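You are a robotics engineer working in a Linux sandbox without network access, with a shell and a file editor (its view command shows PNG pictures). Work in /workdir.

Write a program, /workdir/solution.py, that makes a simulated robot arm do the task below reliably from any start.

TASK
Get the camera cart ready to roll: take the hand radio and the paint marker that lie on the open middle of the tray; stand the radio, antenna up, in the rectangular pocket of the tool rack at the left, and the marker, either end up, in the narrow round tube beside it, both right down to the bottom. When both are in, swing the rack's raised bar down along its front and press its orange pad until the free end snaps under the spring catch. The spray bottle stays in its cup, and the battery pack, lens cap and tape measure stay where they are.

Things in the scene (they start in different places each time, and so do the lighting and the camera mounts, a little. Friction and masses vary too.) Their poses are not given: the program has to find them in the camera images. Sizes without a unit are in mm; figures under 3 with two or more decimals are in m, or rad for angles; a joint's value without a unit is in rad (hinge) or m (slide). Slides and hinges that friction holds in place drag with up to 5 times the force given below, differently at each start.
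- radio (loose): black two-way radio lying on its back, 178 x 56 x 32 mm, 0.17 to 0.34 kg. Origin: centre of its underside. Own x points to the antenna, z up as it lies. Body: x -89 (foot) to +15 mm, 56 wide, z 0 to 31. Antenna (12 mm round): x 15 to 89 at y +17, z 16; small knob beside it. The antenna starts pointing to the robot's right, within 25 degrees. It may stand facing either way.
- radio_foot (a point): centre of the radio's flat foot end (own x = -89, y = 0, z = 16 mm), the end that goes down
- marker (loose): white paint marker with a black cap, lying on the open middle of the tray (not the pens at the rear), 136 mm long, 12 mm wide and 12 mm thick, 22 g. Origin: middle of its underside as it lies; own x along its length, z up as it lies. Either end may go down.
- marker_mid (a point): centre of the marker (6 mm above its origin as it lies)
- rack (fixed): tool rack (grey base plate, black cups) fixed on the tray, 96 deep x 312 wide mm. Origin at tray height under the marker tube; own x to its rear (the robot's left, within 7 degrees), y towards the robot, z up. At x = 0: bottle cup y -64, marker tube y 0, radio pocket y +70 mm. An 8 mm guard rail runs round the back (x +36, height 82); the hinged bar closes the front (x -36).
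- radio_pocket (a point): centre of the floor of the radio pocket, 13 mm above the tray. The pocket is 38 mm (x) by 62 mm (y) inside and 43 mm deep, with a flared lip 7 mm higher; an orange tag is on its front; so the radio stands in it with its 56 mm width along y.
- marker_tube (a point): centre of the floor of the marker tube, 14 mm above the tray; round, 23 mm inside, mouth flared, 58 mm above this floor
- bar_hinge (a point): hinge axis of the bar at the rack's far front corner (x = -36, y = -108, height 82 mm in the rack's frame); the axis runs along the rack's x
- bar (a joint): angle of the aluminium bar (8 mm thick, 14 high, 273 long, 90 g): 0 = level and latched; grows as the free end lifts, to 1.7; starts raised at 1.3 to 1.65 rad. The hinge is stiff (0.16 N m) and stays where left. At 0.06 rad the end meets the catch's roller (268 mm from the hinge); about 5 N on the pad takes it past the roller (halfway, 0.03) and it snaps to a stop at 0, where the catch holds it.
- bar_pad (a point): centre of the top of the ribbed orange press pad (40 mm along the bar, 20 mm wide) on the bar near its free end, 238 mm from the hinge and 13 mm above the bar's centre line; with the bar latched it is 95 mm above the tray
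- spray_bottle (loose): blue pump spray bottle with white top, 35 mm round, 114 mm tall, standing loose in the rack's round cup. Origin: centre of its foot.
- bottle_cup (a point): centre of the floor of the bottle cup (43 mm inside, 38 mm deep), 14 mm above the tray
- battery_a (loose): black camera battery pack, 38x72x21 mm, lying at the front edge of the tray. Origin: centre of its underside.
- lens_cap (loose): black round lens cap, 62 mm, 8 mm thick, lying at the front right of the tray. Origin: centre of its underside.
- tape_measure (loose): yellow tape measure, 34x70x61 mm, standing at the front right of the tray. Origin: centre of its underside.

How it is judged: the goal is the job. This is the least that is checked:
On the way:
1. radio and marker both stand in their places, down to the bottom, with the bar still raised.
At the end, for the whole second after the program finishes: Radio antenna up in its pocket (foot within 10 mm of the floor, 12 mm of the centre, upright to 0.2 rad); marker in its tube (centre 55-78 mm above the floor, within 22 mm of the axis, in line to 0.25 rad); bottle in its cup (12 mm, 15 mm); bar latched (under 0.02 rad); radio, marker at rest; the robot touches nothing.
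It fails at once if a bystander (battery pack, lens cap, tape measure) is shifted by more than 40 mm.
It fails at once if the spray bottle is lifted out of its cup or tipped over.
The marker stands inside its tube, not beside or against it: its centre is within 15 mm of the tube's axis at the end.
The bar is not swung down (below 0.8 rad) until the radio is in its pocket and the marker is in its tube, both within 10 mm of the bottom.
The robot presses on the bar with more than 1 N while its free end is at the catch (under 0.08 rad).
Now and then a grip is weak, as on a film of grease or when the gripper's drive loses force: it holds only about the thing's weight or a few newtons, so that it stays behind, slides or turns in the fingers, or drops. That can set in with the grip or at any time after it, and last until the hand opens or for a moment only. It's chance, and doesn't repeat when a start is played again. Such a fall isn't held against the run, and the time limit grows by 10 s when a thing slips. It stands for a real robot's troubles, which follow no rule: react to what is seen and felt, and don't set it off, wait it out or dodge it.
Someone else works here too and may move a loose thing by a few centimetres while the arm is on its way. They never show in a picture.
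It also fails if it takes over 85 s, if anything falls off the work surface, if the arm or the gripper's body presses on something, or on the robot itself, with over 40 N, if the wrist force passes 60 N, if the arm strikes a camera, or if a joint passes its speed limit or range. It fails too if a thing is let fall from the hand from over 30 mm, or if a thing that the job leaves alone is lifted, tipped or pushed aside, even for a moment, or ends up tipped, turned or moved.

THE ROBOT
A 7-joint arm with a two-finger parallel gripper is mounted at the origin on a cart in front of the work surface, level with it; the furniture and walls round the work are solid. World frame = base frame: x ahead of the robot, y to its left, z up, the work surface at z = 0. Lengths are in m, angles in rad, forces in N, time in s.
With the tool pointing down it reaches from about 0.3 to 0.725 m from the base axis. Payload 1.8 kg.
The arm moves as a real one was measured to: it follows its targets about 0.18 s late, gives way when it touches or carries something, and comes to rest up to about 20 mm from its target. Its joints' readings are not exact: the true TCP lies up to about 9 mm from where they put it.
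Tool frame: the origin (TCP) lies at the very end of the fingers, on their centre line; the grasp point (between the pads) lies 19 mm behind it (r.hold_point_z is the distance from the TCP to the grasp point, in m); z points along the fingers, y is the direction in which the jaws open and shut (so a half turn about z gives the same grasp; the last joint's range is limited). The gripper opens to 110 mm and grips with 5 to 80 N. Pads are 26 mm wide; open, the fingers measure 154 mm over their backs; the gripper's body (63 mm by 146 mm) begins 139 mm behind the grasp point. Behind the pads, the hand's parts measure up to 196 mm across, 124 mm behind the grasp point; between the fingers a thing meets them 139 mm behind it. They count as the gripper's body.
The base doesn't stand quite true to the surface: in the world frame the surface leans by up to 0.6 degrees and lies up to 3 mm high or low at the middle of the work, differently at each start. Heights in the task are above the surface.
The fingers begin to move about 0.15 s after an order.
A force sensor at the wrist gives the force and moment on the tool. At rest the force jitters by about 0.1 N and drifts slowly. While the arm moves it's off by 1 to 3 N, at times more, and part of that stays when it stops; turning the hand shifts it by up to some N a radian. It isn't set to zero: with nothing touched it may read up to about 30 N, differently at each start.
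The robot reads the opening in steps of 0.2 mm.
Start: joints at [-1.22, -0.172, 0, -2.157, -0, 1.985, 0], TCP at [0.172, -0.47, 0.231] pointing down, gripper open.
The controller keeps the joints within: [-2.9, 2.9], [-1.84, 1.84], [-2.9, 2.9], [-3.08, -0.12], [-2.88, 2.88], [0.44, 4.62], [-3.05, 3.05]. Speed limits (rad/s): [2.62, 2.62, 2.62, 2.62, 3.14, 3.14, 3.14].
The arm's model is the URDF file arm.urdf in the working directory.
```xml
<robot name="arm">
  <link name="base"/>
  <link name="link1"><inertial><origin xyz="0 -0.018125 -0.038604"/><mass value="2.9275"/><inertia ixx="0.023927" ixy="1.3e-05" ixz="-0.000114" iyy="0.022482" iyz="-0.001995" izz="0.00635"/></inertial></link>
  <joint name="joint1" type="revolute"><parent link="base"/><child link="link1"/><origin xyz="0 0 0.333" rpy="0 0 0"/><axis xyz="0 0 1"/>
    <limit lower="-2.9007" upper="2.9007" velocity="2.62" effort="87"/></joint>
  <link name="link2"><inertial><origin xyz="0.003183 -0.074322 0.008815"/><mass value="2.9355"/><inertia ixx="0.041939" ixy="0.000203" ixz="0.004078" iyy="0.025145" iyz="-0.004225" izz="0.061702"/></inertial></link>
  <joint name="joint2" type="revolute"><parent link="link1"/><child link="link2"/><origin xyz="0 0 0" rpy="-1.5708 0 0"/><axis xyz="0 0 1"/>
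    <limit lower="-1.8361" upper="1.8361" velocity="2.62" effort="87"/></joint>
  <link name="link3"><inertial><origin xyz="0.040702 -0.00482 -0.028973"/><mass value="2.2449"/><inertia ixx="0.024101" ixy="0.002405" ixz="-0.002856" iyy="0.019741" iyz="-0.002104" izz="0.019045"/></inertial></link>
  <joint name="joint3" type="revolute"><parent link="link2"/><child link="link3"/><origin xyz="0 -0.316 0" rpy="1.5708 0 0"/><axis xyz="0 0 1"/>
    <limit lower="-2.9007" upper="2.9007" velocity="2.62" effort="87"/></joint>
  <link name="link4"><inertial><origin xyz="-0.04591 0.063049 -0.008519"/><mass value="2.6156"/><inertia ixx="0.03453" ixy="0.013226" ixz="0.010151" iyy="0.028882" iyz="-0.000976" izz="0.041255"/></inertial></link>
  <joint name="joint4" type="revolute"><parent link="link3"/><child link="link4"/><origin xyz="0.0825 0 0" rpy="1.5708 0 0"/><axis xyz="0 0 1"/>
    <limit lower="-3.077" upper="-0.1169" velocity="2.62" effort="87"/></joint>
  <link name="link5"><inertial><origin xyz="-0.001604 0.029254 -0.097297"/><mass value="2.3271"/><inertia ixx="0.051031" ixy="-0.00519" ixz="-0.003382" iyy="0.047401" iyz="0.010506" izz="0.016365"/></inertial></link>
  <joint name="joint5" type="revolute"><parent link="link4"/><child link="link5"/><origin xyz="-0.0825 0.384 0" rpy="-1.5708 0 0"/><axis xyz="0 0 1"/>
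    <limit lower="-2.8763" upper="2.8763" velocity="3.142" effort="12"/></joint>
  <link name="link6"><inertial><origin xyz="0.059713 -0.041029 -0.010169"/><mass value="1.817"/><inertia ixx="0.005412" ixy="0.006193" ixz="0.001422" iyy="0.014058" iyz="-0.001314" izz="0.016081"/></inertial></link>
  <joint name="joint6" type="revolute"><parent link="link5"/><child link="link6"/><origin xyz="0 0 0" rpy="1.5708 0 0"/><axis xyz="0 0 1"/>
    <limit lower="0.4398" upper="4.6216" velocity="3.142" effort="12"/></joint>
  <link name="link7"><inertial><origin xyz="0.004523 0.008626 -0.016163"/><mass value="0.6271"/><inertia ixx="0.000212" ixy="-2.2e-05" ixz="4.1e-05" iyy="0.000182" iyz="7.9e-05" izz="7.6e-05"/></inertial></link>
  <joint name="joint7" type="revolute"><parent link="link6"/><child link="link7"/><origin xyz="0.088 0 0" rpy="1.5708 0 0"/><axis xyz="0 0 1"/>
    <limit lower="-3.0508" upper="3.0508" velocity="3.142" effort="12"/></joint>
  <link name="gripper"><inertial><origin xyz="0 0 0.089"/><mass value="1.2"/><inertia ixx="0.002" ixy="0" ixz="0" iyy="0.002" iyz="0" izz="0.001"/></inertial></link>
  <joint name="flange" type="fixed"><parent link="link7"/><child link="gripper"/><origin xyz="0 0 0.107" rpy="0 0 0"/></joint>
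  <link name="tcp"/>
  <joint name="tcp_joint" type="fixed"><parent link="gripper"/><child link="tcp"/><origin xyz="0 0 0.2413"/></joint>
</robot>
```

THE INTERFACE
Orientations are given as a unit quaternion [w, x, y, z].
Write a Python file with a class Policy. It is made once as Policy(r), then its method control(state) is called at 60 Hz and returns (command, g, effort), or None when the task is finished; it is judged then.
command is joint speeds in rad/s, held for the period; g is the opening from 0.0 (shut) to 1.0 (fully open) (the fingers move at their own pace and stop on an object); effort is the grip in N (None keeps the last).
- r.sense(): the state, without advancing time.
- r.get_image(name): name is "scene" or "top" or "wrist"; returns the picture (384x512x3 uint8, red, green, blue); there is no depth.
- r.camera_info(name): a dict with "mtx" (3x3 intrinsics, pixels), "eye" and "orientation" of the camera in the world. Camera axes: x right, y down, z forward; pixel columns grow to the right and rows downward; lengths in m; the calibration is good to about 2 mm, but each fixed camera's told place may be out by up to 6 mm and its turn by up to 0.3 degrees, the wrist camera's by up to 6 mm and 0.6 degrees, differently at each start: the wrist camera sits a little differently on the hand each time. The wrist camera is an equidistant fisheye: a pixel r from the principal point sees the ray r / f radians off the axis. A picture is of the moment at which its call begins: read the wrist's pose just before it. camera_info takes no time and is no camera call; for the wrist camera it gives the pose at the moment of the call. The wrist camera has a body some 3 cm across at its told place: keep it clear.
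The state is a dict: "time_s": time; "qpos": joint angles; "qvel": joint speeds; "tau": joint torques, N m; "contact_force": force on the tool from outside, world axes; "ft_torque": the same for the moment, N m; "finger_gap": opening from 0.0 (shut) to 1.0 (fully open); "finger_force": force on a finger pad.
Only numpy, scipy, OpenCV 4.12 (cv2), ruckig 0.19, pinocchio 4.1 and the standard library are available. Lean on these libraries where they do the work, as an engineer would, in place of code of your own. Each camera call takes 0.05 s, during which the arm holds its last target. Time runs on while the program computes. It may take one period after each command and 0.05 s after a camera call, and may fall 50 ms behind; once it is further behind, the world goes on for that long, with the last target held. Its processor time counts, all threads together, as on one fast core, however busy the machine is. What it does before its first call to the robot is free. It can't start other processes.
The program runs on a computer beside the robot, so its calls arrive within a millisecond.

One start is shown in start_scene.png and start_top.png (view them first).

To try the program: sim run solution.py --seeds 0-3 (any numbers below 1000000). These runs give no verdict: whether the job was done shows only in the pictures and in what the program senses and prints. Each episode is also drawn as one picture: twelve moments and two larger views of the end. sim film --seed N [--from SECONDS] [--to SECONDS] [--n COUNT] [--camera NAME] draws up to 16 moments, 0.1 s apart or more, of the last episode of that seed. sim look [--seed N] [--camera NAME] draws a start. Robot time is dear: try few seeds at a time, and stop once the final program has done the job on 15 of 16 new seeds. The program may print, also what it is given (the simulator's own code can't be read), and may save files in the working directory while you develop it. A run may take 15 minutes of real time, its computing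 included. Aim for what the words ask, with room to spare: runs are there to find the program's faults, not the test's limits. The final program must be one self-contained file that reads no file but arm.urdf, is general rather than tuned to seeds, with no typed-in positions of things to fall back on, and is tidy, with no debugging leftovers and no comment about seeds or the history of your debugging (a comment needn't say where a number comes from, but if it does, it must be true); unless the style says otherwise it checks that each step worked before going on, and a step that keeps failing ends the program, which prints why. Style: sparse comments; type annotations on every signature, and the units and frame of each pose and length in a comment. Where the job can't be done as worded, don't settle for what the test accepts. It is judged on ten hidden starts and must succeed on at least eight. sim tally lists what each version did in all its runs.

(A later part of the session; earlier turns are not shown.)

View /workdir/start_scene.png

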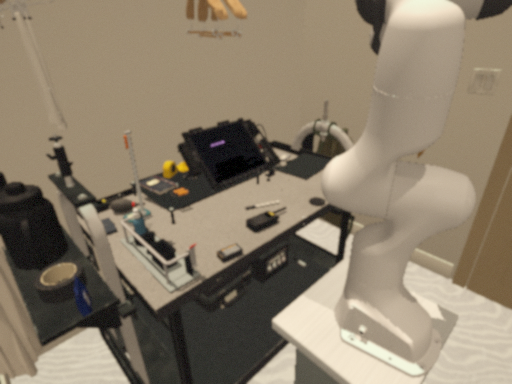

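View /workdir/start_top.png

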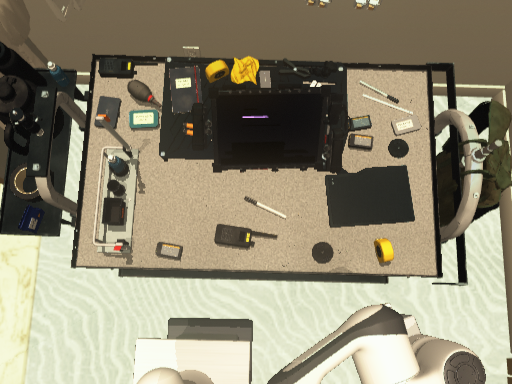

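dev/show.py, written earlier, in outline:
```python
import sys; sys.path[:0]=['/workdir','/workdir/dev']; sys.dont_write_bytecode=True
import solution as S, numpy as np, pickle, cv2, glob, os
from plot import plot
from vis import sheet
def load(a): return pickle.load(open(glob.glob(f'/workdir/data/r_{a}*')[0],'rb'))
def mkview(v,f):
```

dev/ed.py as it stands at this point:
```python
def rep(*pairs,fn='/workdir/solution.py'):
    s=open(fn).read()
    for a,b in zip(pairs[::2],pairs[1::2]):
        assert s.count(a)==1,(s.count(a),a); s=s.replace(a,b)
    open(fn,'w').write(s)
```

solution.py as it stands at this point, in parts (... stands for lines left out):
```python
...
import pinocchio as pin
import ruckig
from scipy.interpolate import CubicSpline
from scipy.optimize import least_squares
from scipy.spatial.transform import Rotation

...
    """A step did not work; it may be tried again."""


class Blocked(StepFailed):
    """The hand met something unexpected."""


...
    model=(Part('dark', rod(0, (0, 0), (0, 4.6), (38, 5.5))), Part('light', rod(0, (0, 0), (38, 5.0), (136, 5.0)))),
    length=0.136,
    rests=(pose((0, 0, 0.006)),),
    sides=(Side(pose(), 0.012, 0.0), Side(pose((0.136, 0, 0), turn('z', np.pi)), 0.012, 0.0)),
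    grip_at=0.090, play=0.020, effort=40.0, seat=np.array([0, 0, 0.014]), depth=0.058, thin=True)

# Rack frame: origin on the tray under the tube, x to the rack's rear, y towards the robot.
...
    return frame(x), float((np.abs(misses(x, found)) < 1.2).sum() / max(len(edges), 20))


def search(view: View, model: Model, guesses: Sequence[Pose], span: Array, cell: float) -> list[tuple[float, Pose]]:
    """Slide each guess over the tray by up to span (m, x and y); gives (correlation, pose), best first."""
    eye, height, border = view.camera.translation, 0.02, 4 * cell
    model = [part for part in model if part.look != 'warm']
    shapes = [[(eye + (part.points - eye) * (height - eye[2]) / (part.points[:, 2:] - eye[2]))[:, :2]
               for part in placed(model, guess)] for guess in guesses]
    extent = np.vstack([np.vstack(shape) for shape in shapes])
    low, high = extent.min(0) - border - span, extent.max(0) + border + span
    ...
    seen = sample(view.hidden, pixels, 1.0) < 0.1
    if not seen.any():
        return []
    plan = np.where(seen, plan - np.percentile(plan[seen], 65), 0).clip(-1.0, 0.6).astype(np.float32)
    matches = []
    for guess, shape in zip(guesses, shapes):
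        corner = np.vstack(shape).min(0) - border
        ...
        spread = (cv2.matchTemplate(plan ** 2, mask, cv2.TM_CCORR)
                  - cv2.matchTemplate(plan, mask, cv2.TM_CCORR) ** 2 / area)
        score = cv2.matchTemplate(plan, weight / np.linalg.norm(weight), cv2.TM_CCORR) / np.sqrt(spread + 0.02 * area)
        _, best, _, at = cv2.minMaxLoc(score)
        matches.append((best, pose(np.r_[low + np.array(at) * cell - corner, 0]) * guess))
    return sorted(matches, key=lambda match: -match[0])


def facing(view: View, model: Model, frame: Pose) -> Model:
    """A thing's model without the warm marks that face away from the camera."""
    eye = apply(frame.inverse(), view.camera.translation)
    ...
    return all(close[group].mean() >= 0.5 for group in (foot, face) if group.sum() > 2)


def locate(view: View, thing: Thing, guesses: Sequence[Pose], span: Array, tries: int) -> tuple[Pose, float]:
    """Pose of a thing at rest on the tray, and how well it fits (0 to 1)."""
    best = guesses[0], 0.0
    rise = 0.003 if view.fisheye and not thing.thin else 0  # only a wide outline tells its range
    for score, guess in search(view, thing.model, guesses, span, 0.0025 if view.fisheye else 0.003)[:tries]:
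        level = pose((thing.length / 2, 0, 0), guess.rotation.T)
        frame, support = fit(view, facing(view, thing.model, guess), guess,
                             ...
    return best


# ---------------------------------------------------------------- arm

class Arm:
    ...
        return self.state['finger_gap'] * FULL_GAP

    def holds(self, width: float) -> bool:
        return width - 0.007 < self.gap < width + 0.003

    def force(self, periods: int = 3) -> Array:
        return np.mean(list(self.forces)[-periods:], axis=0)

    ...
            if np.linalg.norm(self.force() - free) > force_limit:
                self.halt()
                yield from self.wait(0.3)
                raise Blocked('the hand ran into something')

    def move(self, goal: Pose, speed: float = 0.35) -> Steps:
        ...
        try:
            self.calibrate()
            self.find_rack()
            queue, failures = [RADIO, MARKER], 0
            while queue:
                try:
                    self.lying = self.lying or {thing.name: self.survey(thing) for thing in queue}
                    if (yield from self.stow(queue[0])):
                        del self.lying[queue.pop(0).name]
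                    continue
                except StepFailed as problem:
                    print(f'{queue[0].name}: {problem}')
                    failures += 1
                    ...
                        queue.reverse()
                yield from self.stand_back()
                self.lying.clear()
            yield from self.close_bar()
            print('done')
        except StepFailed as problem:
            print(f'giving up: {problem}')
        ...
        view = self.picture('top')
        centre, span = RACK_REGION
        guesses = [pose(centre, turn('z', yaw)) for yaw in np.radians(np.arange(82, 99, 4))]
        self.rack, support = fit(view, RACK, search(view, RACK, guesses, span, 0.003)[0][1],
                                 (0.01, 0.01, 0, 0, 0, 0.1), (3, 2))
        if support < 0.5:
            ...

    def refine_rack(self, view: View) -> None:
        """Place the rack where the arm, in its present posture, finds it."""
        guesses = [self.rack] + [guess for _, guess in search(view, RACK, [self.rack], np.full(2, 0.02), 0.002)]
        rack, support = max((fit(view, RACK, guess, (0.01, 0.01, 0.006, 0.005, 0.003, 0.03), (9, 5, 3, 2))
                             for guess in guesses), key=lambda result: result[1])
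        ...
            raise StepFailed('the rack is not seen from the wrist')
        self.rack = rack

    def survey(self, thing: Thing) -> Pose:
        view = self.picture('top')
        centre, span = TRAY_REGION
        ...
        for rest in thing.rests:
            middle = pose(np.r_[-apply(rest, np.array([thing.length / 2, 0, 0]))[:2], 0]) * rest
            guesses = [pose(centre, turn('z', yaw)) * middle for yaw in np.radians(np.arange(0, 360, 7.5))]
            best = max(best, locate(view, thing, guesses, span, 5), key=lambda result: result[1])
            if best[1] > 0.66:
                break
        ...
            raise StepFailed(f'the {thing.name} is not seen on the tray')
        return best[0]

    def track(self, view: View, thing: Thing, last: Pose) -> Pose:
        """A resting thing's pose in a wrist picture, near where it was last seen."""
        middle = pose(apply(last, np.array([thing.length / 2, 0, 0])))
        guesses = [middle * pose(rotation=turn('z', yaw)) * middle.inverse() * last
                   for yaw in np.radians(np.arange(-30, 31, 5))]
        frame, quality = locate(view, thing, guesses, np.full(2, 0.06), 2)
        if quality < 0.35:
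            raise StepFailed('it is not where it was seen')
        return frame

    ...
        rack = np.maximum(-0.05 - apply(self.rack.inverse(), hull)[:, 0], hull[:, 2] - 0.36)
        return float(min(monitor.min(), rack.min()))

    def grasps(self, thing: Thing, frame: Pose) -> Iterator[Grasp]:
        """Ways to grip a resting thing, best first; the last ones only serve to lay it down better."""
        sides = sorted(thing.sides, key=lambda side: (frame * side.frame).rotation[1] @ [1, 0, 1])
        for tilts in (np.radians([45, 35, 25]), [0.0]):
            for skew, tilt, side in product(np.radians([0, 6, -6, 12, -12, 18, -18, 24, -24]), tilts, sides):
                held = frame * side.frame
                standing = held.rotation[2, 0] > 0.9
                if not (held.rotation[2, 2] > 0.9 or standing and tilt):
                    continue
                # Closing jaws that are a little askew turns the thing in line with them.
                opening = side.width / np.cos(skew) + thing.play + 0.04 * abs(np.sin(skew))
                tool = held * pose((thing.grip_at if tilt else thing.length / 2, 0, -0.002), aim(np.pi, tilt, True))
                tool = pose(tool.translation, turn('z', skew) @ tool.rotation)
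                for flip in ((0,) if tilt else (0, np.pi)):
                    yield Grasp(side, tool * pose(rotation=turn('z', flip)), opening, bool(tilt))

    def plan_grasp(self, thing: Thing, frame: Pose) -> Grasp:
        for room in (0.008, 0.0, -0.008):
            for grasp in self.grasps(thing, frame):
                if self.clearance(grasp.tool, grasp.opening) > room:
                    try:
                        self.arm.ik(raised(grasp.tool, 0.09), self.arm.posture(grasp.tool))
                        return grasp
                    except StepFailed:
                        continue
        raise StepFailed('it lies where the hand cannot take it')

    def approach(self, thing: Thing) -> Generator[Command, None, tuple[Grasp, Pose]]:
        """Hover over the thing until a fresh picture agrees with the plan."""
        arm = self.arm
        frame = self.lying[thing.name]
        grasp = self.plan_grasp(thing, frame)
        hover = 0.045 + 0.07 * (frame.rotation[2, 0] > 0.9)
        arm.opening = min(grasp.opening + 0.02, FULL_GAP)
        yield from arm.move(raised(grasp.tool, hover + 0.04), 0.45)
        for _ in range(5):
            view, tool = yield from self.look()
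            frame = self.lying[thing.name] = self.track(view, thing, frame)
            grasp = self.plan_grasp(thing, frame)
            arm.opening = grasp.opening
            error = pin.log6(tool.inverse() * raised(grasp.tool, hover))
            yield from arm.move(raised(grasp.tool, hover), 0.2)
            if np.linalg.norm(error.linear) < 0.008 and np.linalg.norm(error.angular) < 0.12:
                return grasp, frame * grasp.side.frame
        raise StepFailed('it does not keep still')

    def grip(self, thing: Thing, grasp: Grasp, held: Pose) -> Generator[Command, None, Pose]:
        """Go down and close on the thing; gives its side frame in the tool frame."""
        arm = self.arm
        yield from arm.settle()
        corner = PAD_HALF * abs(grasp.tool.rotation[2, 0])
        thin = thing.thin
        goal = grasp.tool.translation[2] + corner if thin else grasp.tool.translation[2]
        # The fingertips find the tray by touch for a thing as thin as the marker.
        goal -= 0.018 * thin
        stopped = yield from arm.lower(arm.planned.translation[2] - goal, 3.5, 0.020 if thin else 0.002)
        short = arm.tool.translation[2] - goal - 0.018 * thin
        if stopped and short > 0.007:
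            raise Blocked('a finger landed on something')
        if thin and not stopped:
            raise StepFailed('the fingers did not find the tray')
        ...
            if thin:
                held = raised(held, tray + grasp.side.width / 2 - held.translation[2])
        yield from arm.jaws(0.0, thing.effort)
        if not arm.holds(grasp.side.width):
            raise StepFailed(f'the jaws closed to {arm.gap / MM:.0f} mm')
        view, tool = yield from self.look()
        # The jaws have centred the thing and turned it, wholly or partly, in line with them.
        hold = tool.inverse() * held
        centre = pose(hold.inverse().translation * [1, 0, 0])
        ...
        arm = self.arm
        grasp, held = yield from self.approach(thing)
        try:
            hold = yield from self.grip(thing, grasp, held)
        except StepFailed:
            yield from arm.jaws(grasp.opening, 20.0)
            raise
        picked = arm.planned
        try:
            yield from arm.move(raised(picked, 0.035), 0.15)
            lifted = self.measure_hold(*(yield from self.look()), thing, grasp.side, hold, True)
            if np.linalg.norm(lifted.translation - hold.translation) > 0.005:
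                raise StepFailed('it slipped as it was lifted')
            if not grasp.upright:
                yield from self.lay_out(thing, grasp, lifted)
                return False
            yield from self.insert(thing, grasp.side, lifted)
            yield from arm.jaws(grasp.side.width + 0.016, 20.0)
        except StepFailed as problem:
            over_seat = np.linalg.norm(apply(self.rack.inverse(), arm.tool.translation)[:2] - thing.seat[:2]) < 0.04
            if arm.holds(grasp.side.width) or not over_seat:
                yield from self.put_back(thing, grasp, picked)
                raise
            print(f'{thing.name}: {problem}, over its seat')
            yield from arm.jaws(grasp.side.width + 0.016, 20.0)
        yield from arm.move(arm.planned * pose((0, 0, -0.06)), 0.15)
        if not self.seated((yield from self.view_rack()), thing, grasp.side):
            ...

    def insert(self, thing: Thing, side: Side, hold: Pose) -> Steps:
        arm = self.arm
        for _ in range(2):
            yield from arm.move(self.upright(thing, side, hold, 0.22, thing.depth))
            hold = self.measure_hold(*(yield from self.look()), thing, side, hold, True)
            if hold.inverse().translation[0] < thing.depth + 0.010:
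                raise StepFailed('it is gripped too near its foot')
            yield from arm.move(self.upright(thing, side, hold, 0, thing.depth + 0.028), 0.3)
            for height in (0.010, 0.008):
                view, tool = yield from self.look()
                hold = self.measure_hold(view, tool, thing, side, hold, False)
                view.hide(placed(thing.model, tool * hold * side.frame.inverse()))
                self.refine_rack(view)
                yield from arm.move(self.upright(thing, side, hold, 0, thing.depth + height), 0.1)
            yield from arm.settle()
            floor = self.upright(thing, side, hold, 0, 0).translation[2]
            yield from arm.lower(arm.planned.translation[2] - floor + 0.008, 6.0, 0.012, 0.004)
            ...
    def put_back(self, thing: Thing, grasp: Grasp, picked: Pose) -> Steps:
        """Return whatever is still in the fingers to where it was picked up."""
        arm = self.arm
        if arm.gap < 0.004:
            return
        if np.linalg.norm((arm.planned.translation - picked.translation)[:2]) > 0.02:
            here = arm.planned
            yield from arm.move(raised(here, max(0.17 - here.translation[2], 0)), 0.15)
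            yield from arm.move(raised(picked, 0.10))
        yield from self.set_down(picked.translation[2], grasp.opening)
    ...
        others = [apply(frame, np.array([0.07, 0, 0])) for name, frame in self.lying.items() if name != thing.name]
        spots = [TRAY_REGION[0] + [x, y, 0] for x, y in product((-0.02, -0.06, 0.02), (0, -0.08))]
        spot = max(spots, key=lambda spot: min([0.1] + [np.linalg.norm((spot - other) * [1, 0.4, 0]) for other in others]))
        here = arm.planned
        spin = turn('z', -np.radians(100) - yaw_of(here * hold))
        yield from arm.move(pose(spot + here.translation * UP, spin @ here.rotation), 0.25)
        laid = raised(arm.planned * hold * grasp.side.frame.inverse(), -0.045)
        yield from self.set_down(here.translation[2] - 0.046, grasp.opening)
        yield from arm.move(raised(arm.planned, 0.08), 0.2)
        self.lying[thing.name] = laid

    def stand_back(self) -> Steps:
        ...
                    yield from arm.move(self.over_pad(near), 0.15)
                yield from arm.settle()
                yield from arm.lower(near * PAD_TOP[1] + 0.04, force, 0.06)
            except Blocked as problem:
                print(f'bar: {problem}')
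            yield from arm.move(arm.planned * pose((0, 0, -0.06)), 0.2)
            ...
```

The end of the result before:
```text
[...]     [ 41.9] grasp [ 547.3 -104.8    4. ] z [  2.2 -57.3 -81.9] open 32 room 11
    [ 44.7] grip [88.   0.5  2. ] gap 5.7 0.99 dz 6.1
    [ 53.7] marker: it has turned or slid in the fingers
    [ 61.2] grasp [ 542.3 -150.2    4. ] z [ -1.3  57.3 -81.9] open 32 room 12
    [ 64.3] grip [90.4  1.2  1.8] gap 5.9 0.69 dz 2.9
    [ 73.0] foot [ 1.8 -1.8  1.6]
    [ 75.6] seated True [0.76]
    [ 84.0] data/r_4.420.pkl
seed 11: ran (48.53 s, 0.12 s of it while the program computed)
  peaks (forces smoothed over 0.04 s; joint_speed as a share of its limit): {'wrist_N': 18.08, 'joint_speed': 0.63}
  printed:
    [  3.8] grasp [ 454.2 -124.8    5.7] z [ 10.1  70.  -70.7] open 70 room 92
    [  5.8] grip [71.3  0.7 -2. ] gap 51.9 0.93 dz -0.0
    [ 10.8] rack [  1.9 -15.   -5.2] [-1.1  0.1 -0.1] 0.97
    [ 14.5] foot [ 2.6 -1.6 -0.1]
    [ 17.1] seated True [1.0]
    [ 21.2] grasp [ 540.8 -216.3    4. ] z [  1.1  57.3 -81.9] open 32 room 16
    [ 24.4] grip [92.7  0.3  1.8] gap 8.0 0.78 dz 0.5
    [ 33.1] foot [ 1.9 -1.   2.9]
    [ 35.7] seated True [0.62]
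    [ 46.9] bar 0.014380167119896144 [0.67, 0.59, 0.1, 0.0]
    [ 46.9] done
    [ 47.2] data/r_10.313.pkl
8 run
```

```bash
cd /workdir; cat > dev/multi.py <<'E'
from show import *
L=[]
for a in sys.argv[1:]:
    n,ks=a.split(':'); log,views,fits,txt=load(n); L+=[render(views,fits,int(k),1.16) for k in ks.split(',')]
sheet(L,'/tmp/a.png')
E
python3 dev/multi.py 3.039:12,13,15,19 6.877:12,13 4.420:14,16,17,18,19,20; python3 dev/show.py 3.690 '[0]' >/dev/null; cp /tmp/b.png /tmp/c.png; python3 dev/multi.py 3.039:12,13,15,19 6.877:12,13 4.420:14,16,17,18,19,20
```

View /tmp/a.png

View /tmp/c.png

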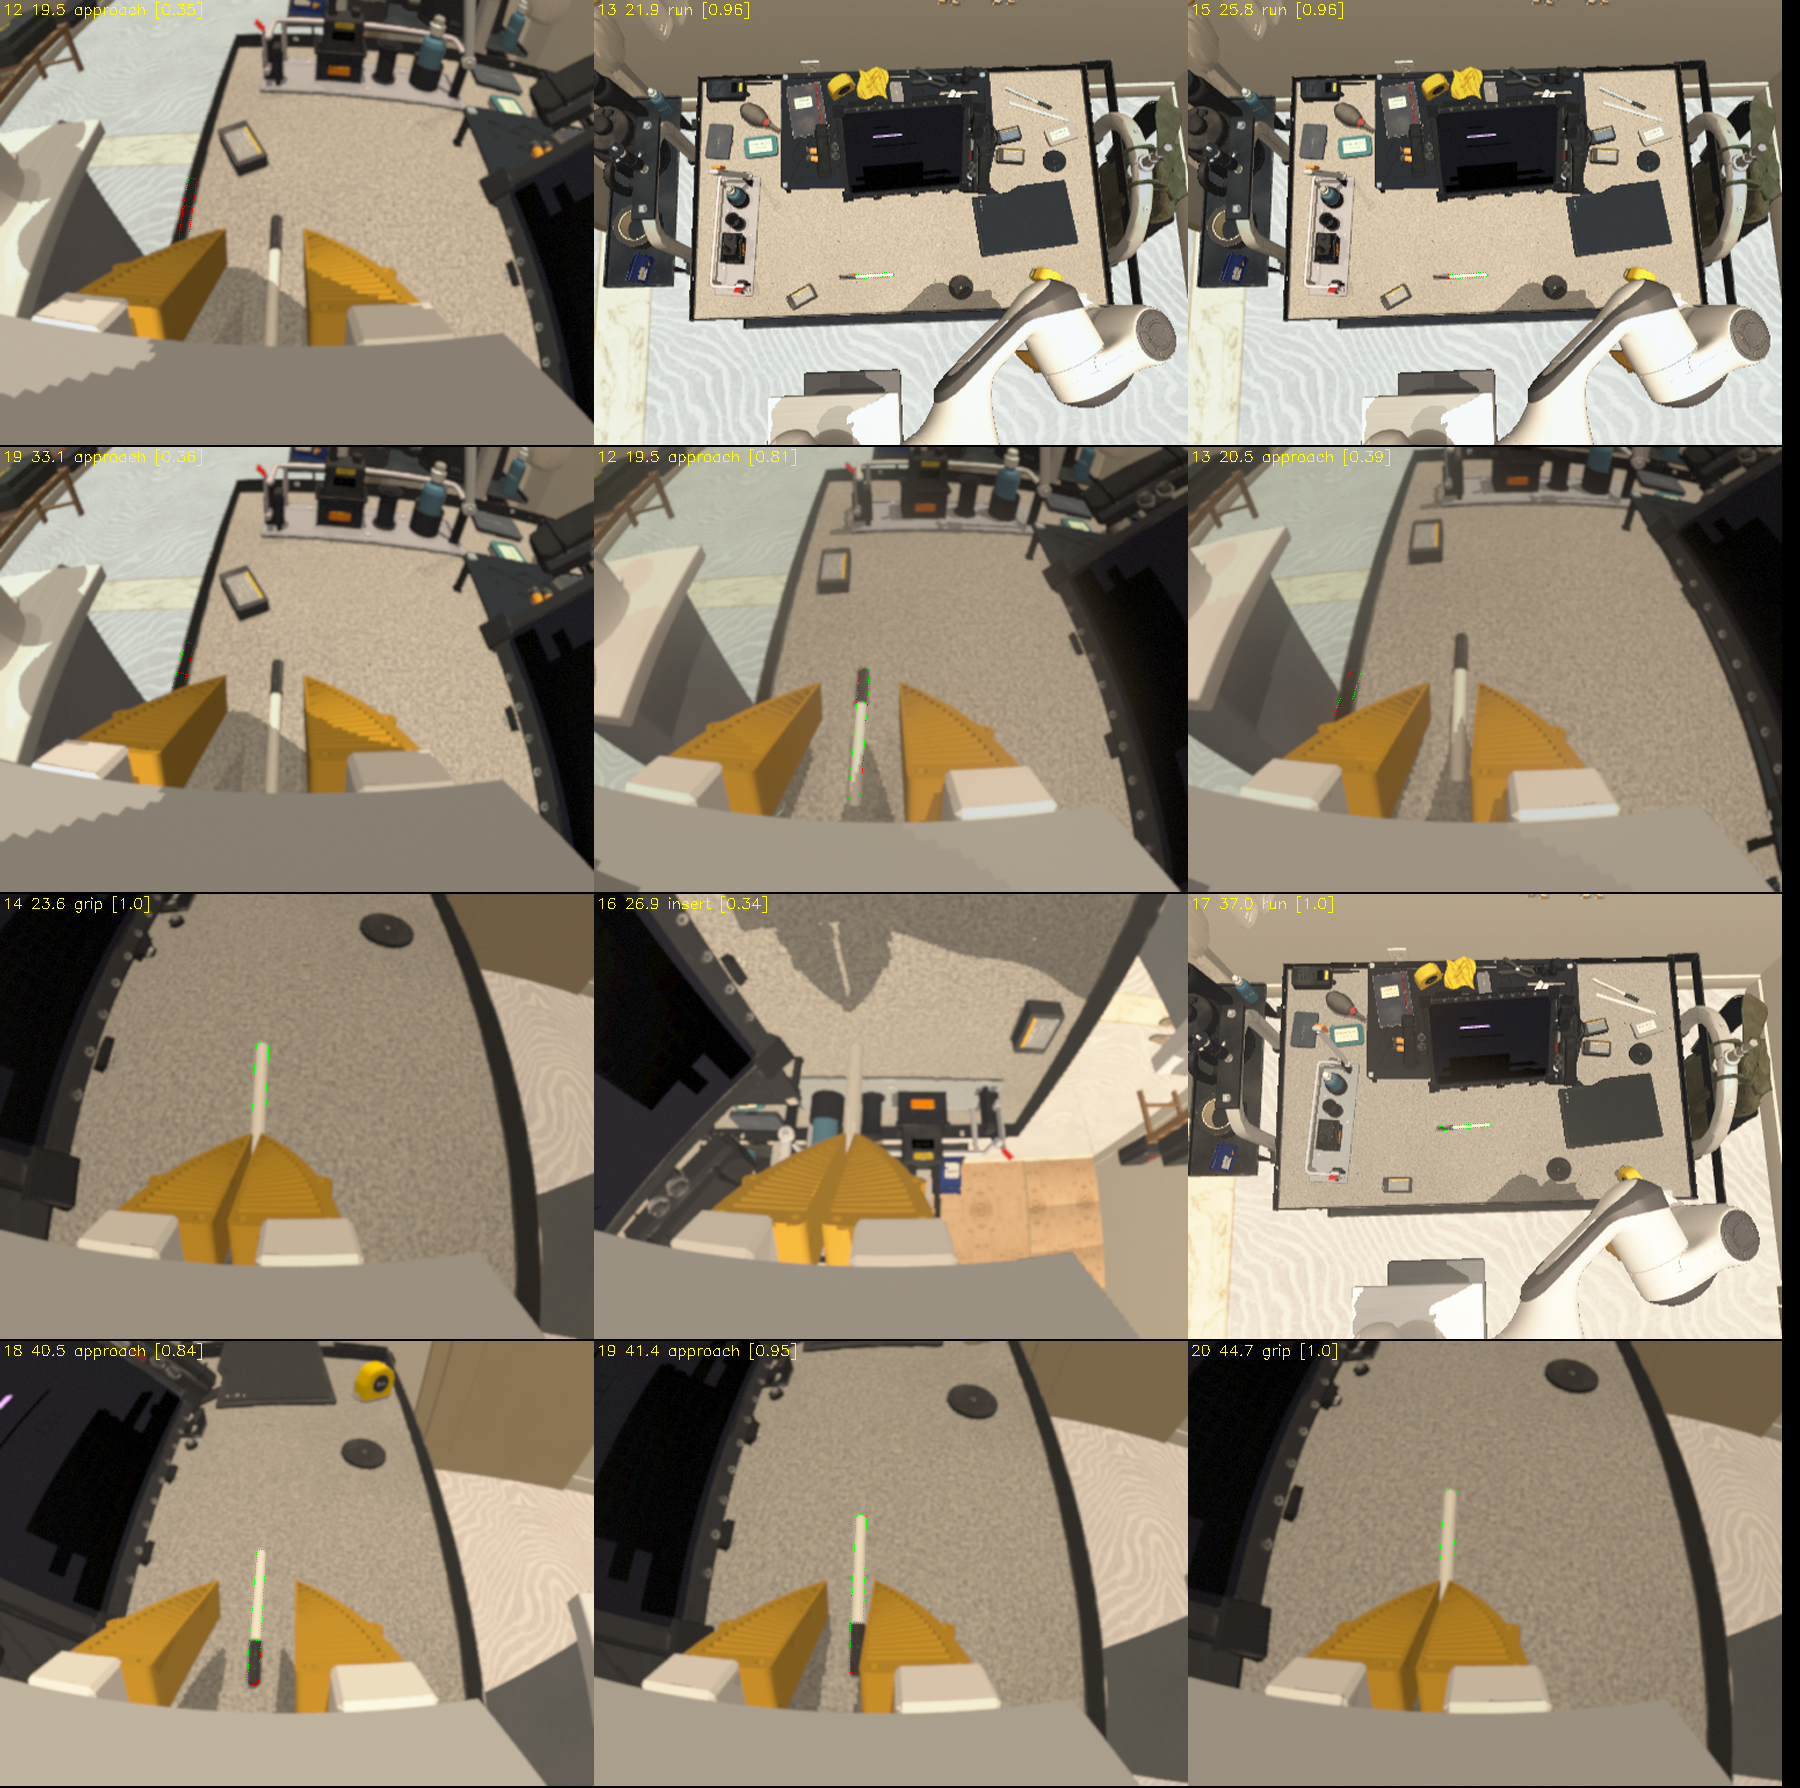

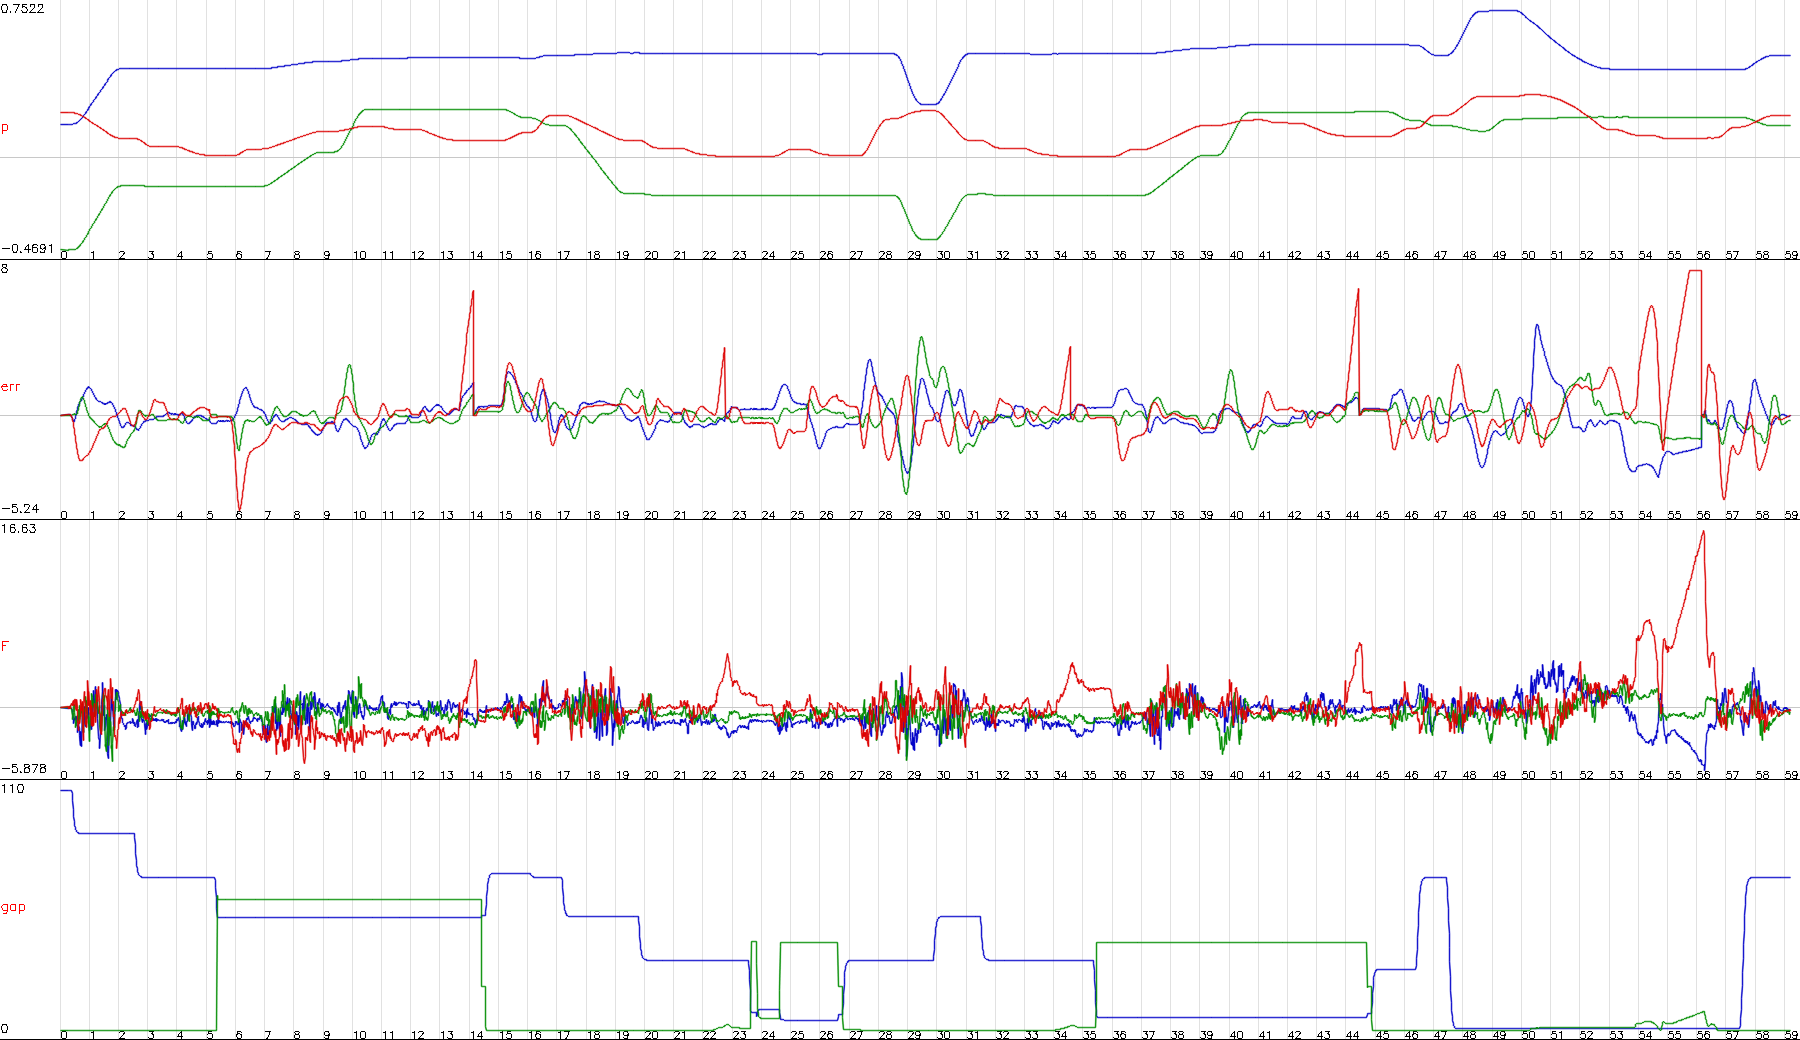

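```bash
cd /workdir; python3 - <<'E'
import sys; sys.path.insert(0,'dev')
from ed import rep
s=open('solution.py').read()
def between(a,b): return s[s.index(a):s.index(b)]
rep("from scipy.optimize","from scipy.ndimage import distance_transform_edt\nfrom scipy.optimize",
"""span: Array, cell: float) -> list[tuple[float, Pose]]:
    \"\"\"Slide each guess over the tray by up to span (m, x and y); gives (correlation, pose), best first.\"\"\"
    eye, height, border = view.camera.translation, 0.02, 4 * cell
""","""span: Array,
           thin: bool = False) -> list[tuple[float, Pose]]:
    \"\"\"Slide each guess over the tray by up to span (m, x and y); gives distinct (correlation, pose), best first.\"\"\"
    cell = 0.002 if view.fisheye else 0.003
    eye, height, border = view.camera.translation, 0.02, 4 * cell
""",
"""    plan = np.where(seen, plan - np.percentile(plan[seen], 65), 0).clip(-1.0, 0.6).astype(np.float32)
""","""    if thin:  # a local median follows the shadows but not the thing
        filled = plan[tuple(distance_transform_edt(~seen, return_distances=False, return_indices=True))]
        ground = cv2.medianBlur((filled * 45).astype(np.uint8), int(0.02 / cell) * 2 + 1) / 45
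    else:
        ground = np.percentile(plan[seen], 65)
    plan = np.where(seen, plan - ground, 0).clip(-1.0, 0.6).astype(np.float32)
""",
between("        _, best, _, at = cv2.minMaxLoc","def facing("),"""        for _ in range(2):
            _, best, _, at = cv2.minMaxLoc(score)
            matches.append((best, pose(np.r_[low + np.array(at) * cell - corner, 0]) * guess))
            cv2.circle(score, at, int(0.03 / cell), -1, cv2.FILLED)
    distinct = []
    for match in sorted(matches, key=lambda match: -match[0]):
        steps = (pin.log6(kept.inverse() * match[1]) for _, kept in distinct)
        if len(distinct) < 6 and all(np.linalg.norm(s.linear) > 0.025 or np.linalg.norm(s.angular) > 0.3 for s in steps):
            distinct.append(match)
    return distinct


""",
between("def locate(","# ---------------------------------------------------------------- arm"),'''def locate(view: View, thing: Thing, guesses: Sequence[Pose], span: Array) -> tuple[Pose, float]:
    """Pose of a thing at rest on the tray, and how well it fits (0 to 1)."""
    best = guesses[0], 0.0
    rise = 0.003 if view.fisheye and not thing.thin else 0  # only a wide outline tells its range
    for score, guess in search(view, thing.model, guesses, span, thing.thin):
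        if score < best[1]:
            break
        level = pose((thing.length / 2, 0, 0), guess.rotation.T)
        frame, support = fit(view, facing(view, thing.model, guess), guess, (0.01, 0.01, rise, 0, 0, 0.1),
                             (6, 3, 2) if view.fisheye else (3, 2), level)
        best = max(best, (frame, support * score), key=lambda result: result[1])
    return best


''',
"guesses, span, 0.003)[0][1]","guesses, span)[0][1]","np.full(2, 0.02), 0.002)]","np.full(2, 0.02))[:1]]","guesses, span, 5), key","guesses, span), key","np.full(2, 0.06), 2)","np.full(2, 0.05))",
"np.radians(np.arange(-30, 31, 5))","np.radians(np.arange(-24, 25, 4))",
"            raise StepFailed('it is not where it was seen')","            del self.lying[thing.name]\n            raise StepFailed('it is not where it was seen')",
"    sides=(Side(pose(), 0.012, 0.0), Side(pose((0.136, 0, 0), turn('z', np.pi)), 0.012, 0.0)),\n","    sides=(Side(pose(), 0.012, 0.0),),  # cap down: the white end does not show against the tray\n",
"effort=40.0, seat","effort=25.0, seat",
"width - 0.007 < self.gap < width + 0.003","width - 0.009 < self.gap < width + 0.003",
"    def force(self, periods","    def grips_weakly(self) -> bool:\n        return self.state['finger_force'] < 0.5 * self.effort\n\n    def force(self, periods",
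between("            queue, failures = [RADIO","            yield from self.close_bar()"),'''            self.survey([RADIO, MARKER])
            queue, failures = [RADIO, MARKER], 0
            while queue:
                thing = queue[0]
                try:
                    if thing.name not in self.lying:
                        yield from self.stand_back()
                        self.survey(queue)
                    if (yield from self.stow(thing)):
                        queue.remove(thing)
                except StepFailed as problem:
                    print(f'{thing.name}: {problem}')
                    failures += 1
                    if failures > 5:
                        raise StepFailed(f'the {thing.name} could not be stowed') from problem
                    if isinstance(problem, InTheWay):
                        queue.reverse()
''',
"queue.remove(thing)","queue.pop(0)",
'''class Blocked(StepFailed):
    """The hand met something unexpected."""''','''class InTheWay(StepFailed):
    """The step was hindered by something that may be the other thing to stow."""''',
"raise Blocked('the hand ran","raise StepFailed('the hand ran","raise Blocked('a finger","raise InTheWay('a finger","except Blocked as","except StepFailed as",
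between("    def survey(","    def track("),'''    def survey(self, things: Sequence[Thing]) -> None:
        """Look for things on the tray from above, in every way they can rest."""
        view = self.picture('top')
        centre, span = TRAY_REGION
        self.lying = {}
        for thing in things:
            best = 0.4
            for rest in thing.rests:
                middle = pose(np.r_[-apply(rest, np.array([thing.length / 2, 0, 0]))[:2], 0]) * rest
                guesses = [pose(centre, turn('z', yaw)) * middle for yaw in np.radians(np.arange(0, 360, 7.5))]
                frame, quality = locate(view, thing, guesses, span)
                if quality > best:
                    best, self.lying[thing.name] = quality, frame
                if best > 0.7:
                    break

''',
between("    def grasps(","    def grip("),'''    def grasps(self, thing: Thing, frame: Pose) -> Iterator[Grasp]:
        """Ways to grip a resting thing, best first; the last ones only serve to lay it down better."""
        standing = frame.rotation[2, 0] > 0.9
        sides = [side for side in thing.sides if standing or (frame * side.frame).rotation[2, 2] > 0.9]
        skews = (0, 6, -6, 12, -12, 18, -18, 24, -24)
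        angles = sorted(product(skews, (45, 35, 25)), key=lambda angle: abs(angle[0]) - 0.5 * angle[1])
        angles += [] if standing else [(skew, 0) for skew in skews]
        for (skew, tilt), side in product(np.radians(angles), sides):
            # Closing jaws that are a little askew turns the thing in line with them.
            opening = side.width / np.cos(skew) + thing.play + 0.04 * abs(np.sin(skew))
            tool = frame * side.frame * pose((thing.grip_at if tilt else thing.length / 2, 0, -0.002),
                                             aim(np.pi, tilt, True))
            tool = pose(tool.translation, turn('z', skew) @ tool.rotation)
            if not tilt:
                for flip in sorted((0, np.pi), key=lambda flip: -np.cos(yaw_of(tool) + flip - 0.5)):
                    yield Grasp(side, tool * pose(rotation=turn('z', flip)), opening, False)
            elif tool.rotation[1, 2] > -0.15:  # keeps the wrist away from the raised bar
                yield Grasp(side, tool, opening, True)

    def plan_grasp(self, thing: Thing, frame: Pose) -> Grasp:
        for room in (0.008, 0.0, -0.008):
            for grasp in self.grasps(thing, frame):
                wrist = apply(grasp.tool, -0.35 * UP)
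                if self.clearance(grasp.tool, grasp.opening) > room and np.hypot(*wrist[:2]) > 0.3:
                    try:
                        self.arm.ik(raised(grasp.tool, 0.09), self.arm.posture(grasp.tool))
                        return grasp
                    except StepFailed:
                        continue
        raise StepFailed('it lies where the hand cannot take it')

    def approach(self, thing: Thing) -> Generator[Command, None, tuple[Grasp, Pose]]:
        """Hover over the thing until a fresh picture agrees with the plan; gives its side frame too."""
        arm = self.arm
        if thing.name not in self.lying:
            raise InTheWay('it is not seen on the tray')
        frame = self.lying[thing.name]
        grasp = self.plan_grasp(thing, frame)
        hover = 0.12 if frame.rotation[2, 0] > 0.9 else 0.03 + grasp.tool.translation[2]
        goal = raised(grasp.tool, hover + 0.045)
        rise = goal.translation[2] - arm.planned.translation[2]
        if rise > 0.01:
            yield from arm.move(raised(arm.planned, rise))
        arm.opening = min(grasp.opening + 0.02, FULL_GAP)
        yield from arm.move(goal, 0.45)
        for _ in range(5):
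            view, tool = yield from self.look()
            frame = self.lying[thing.name] = self.track(view, thing, frame)
            grasp = self.plan_grasp(thing, frame)
            arm.opening = grasp.opening
            error = pin.log6(tool.inverse() * raised(grasp.tool, hover))
            yield from arm.move(raised(grasp.tool, hover), 0.2)
            if np.linalg.norm(error.linear) < 0.008 and np.linalg.norm(error.angular) < 0.12:
                return grasp, frame * grasp.side.frame
        raise StepFailed('it does not keep still')

''',
"        view, tool = yield from self.look()\n        # The jaws","        if not grasp.upright:\n            return arm.tool.inverse() * held\n        view, tool = yield from self.look()\n        # The jaws",
"            hold = yield from self.grip(thing, grasp, held)\n","            hold = yield from self.grip(thing, grasp, held)\n            if arm.grips_weakly():\n                raise StepFailed('the grip is weak')\n",
between("            lifted = self.measure_hold","            yield from arm.jaws(grasp.side.width + 0.016, 20.0)\n        except"),'''            if not grasp.upright:
                yield from self.lay_out(thing, grasp, hold)
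                return False
            lifted = self.measure_hold(*(yield from self.look()), thing, grasp.side, hold, True)
            if arm.grips_weakly() or np.linalg.norm(lifted.translation - hold.translation) > 0.004:
                raise StepFailed('the grip gave way as it was lifted')
            del self.lying[thing.name]
            yield from self.insert(thing, grasp.side, lifted)
''',
"        here = arm.planned\n        spin","        if not arm.holds(grasp.side.width):\n            raise StepFailed('it slipped out of the fingers')\n        here = arm.planned\n        spin",
"hold * grasp.side.frame.inverse(), -0.045)","hold * grasp.side.frame.inverse(), -0.035)",
"here.translation[2] - 0.046, grasp.opening)\n        yield from arm.move(raised(arm.planned, 0.08), 0.2)\n","here.translation[2] - 0.036, grasp.opening)\n",
"        if arm.gap < 0.004:\n            return","        if arm.gap < 0.002:\n            return",
)
E
cat > dev/t_track.py <<'E'
from show import *
import time
os.chdir('/workdir'); Q=[]
for f in sorted(glob.glob('data/r_*')):
    log,views,fits,txt=pickle.load(open(f,'rb')); out=[]; P=S.Policy.__new__(S.Policy); tops=[]
    for k,v in enumerate(views):
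        F=[x for x in fits if x[0]==k]
        if v['name']=='top' and v['who']!='run' or not F: continue
        V=mkview(v,F[0]); th=S.MARKER if len(F[-1][2])==2 else S.RADIO
        if v['name']=='top' and len(F[0][2])!=9:
            for t,n in((S.MARKER,(2,)),(S.RADIO,(3,4))):
                G=[x for x in F if len(x[2]) in n]
                if G: P.__dict__.setdefault('lying',{})[t.name]=S.Pose(max(G,key=lambda x:x[5])[4])
        if v['who']=='approach' and th.name in getattr(P,'lying',{}):
            last=P.lying[th.name]; mid=S.pose(S.apply(last,np.array([th.length/2,0,0]))); t=time.process_time()
            X,q=S.locate(V,th,[mid*S.pose(rotation=S.turn('z',y))*mid.inverse()*last for y in np.radians(np.arange(-24,25,4))],np.full(2,.05))
            out.append(f'{th.name[0]}{k}:{q:.2f}/{np.linalg.norm((X.translation-last.translation)[:2])*1e3:.0f}')
    print(f[5:],*out, round(time.process_time()-t,2))
for f in sorted(glob.glob('data/s_*')):
    d=pickle.load(open(f,'rb')); i=d['top_info']; V=S.View(d['top'],i['mtx'],S.pose(i['eye'],S.Rotation.from_quat(i['orientation'],scalar_first=True).as_matrix()),False)
    P.picture=lambda n:V; l0=S.locate; o=[]
    def loc(*a): r=l0(*a); o.append(round(r[1],2)); return r
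    S.locate=loc; P.survey([S.RADIO,S.MARKER]); S.locate=l0; print(o,[round(np.degrees(S.yaw_of(x))) for x in P.lying.values()],end='; ')
E
python3 dev/t_track.py
cat > dev/t_pad.py <<'E'
from show import *
from scipy.optimize import least_squares
D=[]
for f in sorted(glob.glob('/workdir/data/r_*')):
    log,views,fits,txt=pickle.load(open(f,'rb'))
    if 'done' in txt[-2]:
        k=len(views)-1; F=max([x for x in fits if x[0]==k and len(x[2])==9],key=lambda x:x[5]); V=mkview(views[k],F); H=S.Pose(F[4])*S.HINGE; E=S.find_edges(V,S.PAD,H,5); E=E[~np.isnan(E[:,3])]; D.append((V,H,E))
        d=((E[:,3:5]-V.pixels(S.apply(H,E[:,:3])))*E[:,5:]).sum(1); print([np.median(d[E[:,5:]@n>.7]).round(1) for n in ((0,-1),(0,1),(-1,0),(1,0))],F[5].__round__(2))
E
cd dev; python3 t_pad.py | sed 's/np.float64//g'
```

```text
[(-3.0), (0.3), (-1.2), (-0.8)] 0.7
[(-2.8), (0.5), (-0.8), (-0.6)] 0.78
[(-2.6), (0.9), (-1.3), (-0.3)] 0.75
[(-2.4), (0.0), (-0.8), (-0.9)] 0.78
[(-2.6), (0.7), (-1.0), (-0.7)] 0.74
[(-2.7), (0.3), (-1.0), (-0.5)] 0.7
[(-2.9), (0.3), (-0.9), (-0.4)] 0.78
Traceback (most recent call last):
  File "<stdin>", line 5, in <module>
  File "/workdir/dev/ed.py", line 4, in rep
    assert s.count(a)==1,(s.count(a),a); s=s.replace(a,b)
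           ^^^^^^^^^^^^^
AssertionError: (0, "    def survey(self, thing: Thing) -> Pose:\n        view = self.picture('top')\n        centre, span = TRAY_REGION\n        best = pose(), 0.0\n        for rest in thing.rests:\n            middle = pose(np.r_[-apply(rest, np.array([thing.length / 2, 0, 0]))[:2], 0]) * rest\n            guesses = [pose(centre, turn('z', yaw)) * middle for yaw in np.radians(np.arange(0, 360, 7.5))]\n            best = max(best, locate(view, thing, guesses, span, 5), key=lambda result: result[1])\n            if best[1] > 0.66:\n                break\n        if best[1] < 0.4:\n            raise StepFailed(f'the {thing.name} is not seen on the tray')\n        return best[0]\n\n")
Traceback (most recent call last):
  File "/workdir/dev/t_track.py", line 16, in <module>
    X,q=S.locate(V,th,[mid*S.pose(rotation=S.turn('z',y))*mid.inverse()*last for y in np.radians(np.arange(-24,25,4))],np.full(2,.05))
        ~~~~~~~~^^^^^^^^^^^^^^^^^^^^^^^^^^^^^^^^^^^^^^^^^^^^^^^^^^^^^^^^^^^^^^^^^^^^^^^^^^^^^^^^^^^^^^^^^^^^^^^^^^^^^^^^^^^^^^^^^^^^^^
TypeError: locate() missing 1 required positional argument: 'tries'
```

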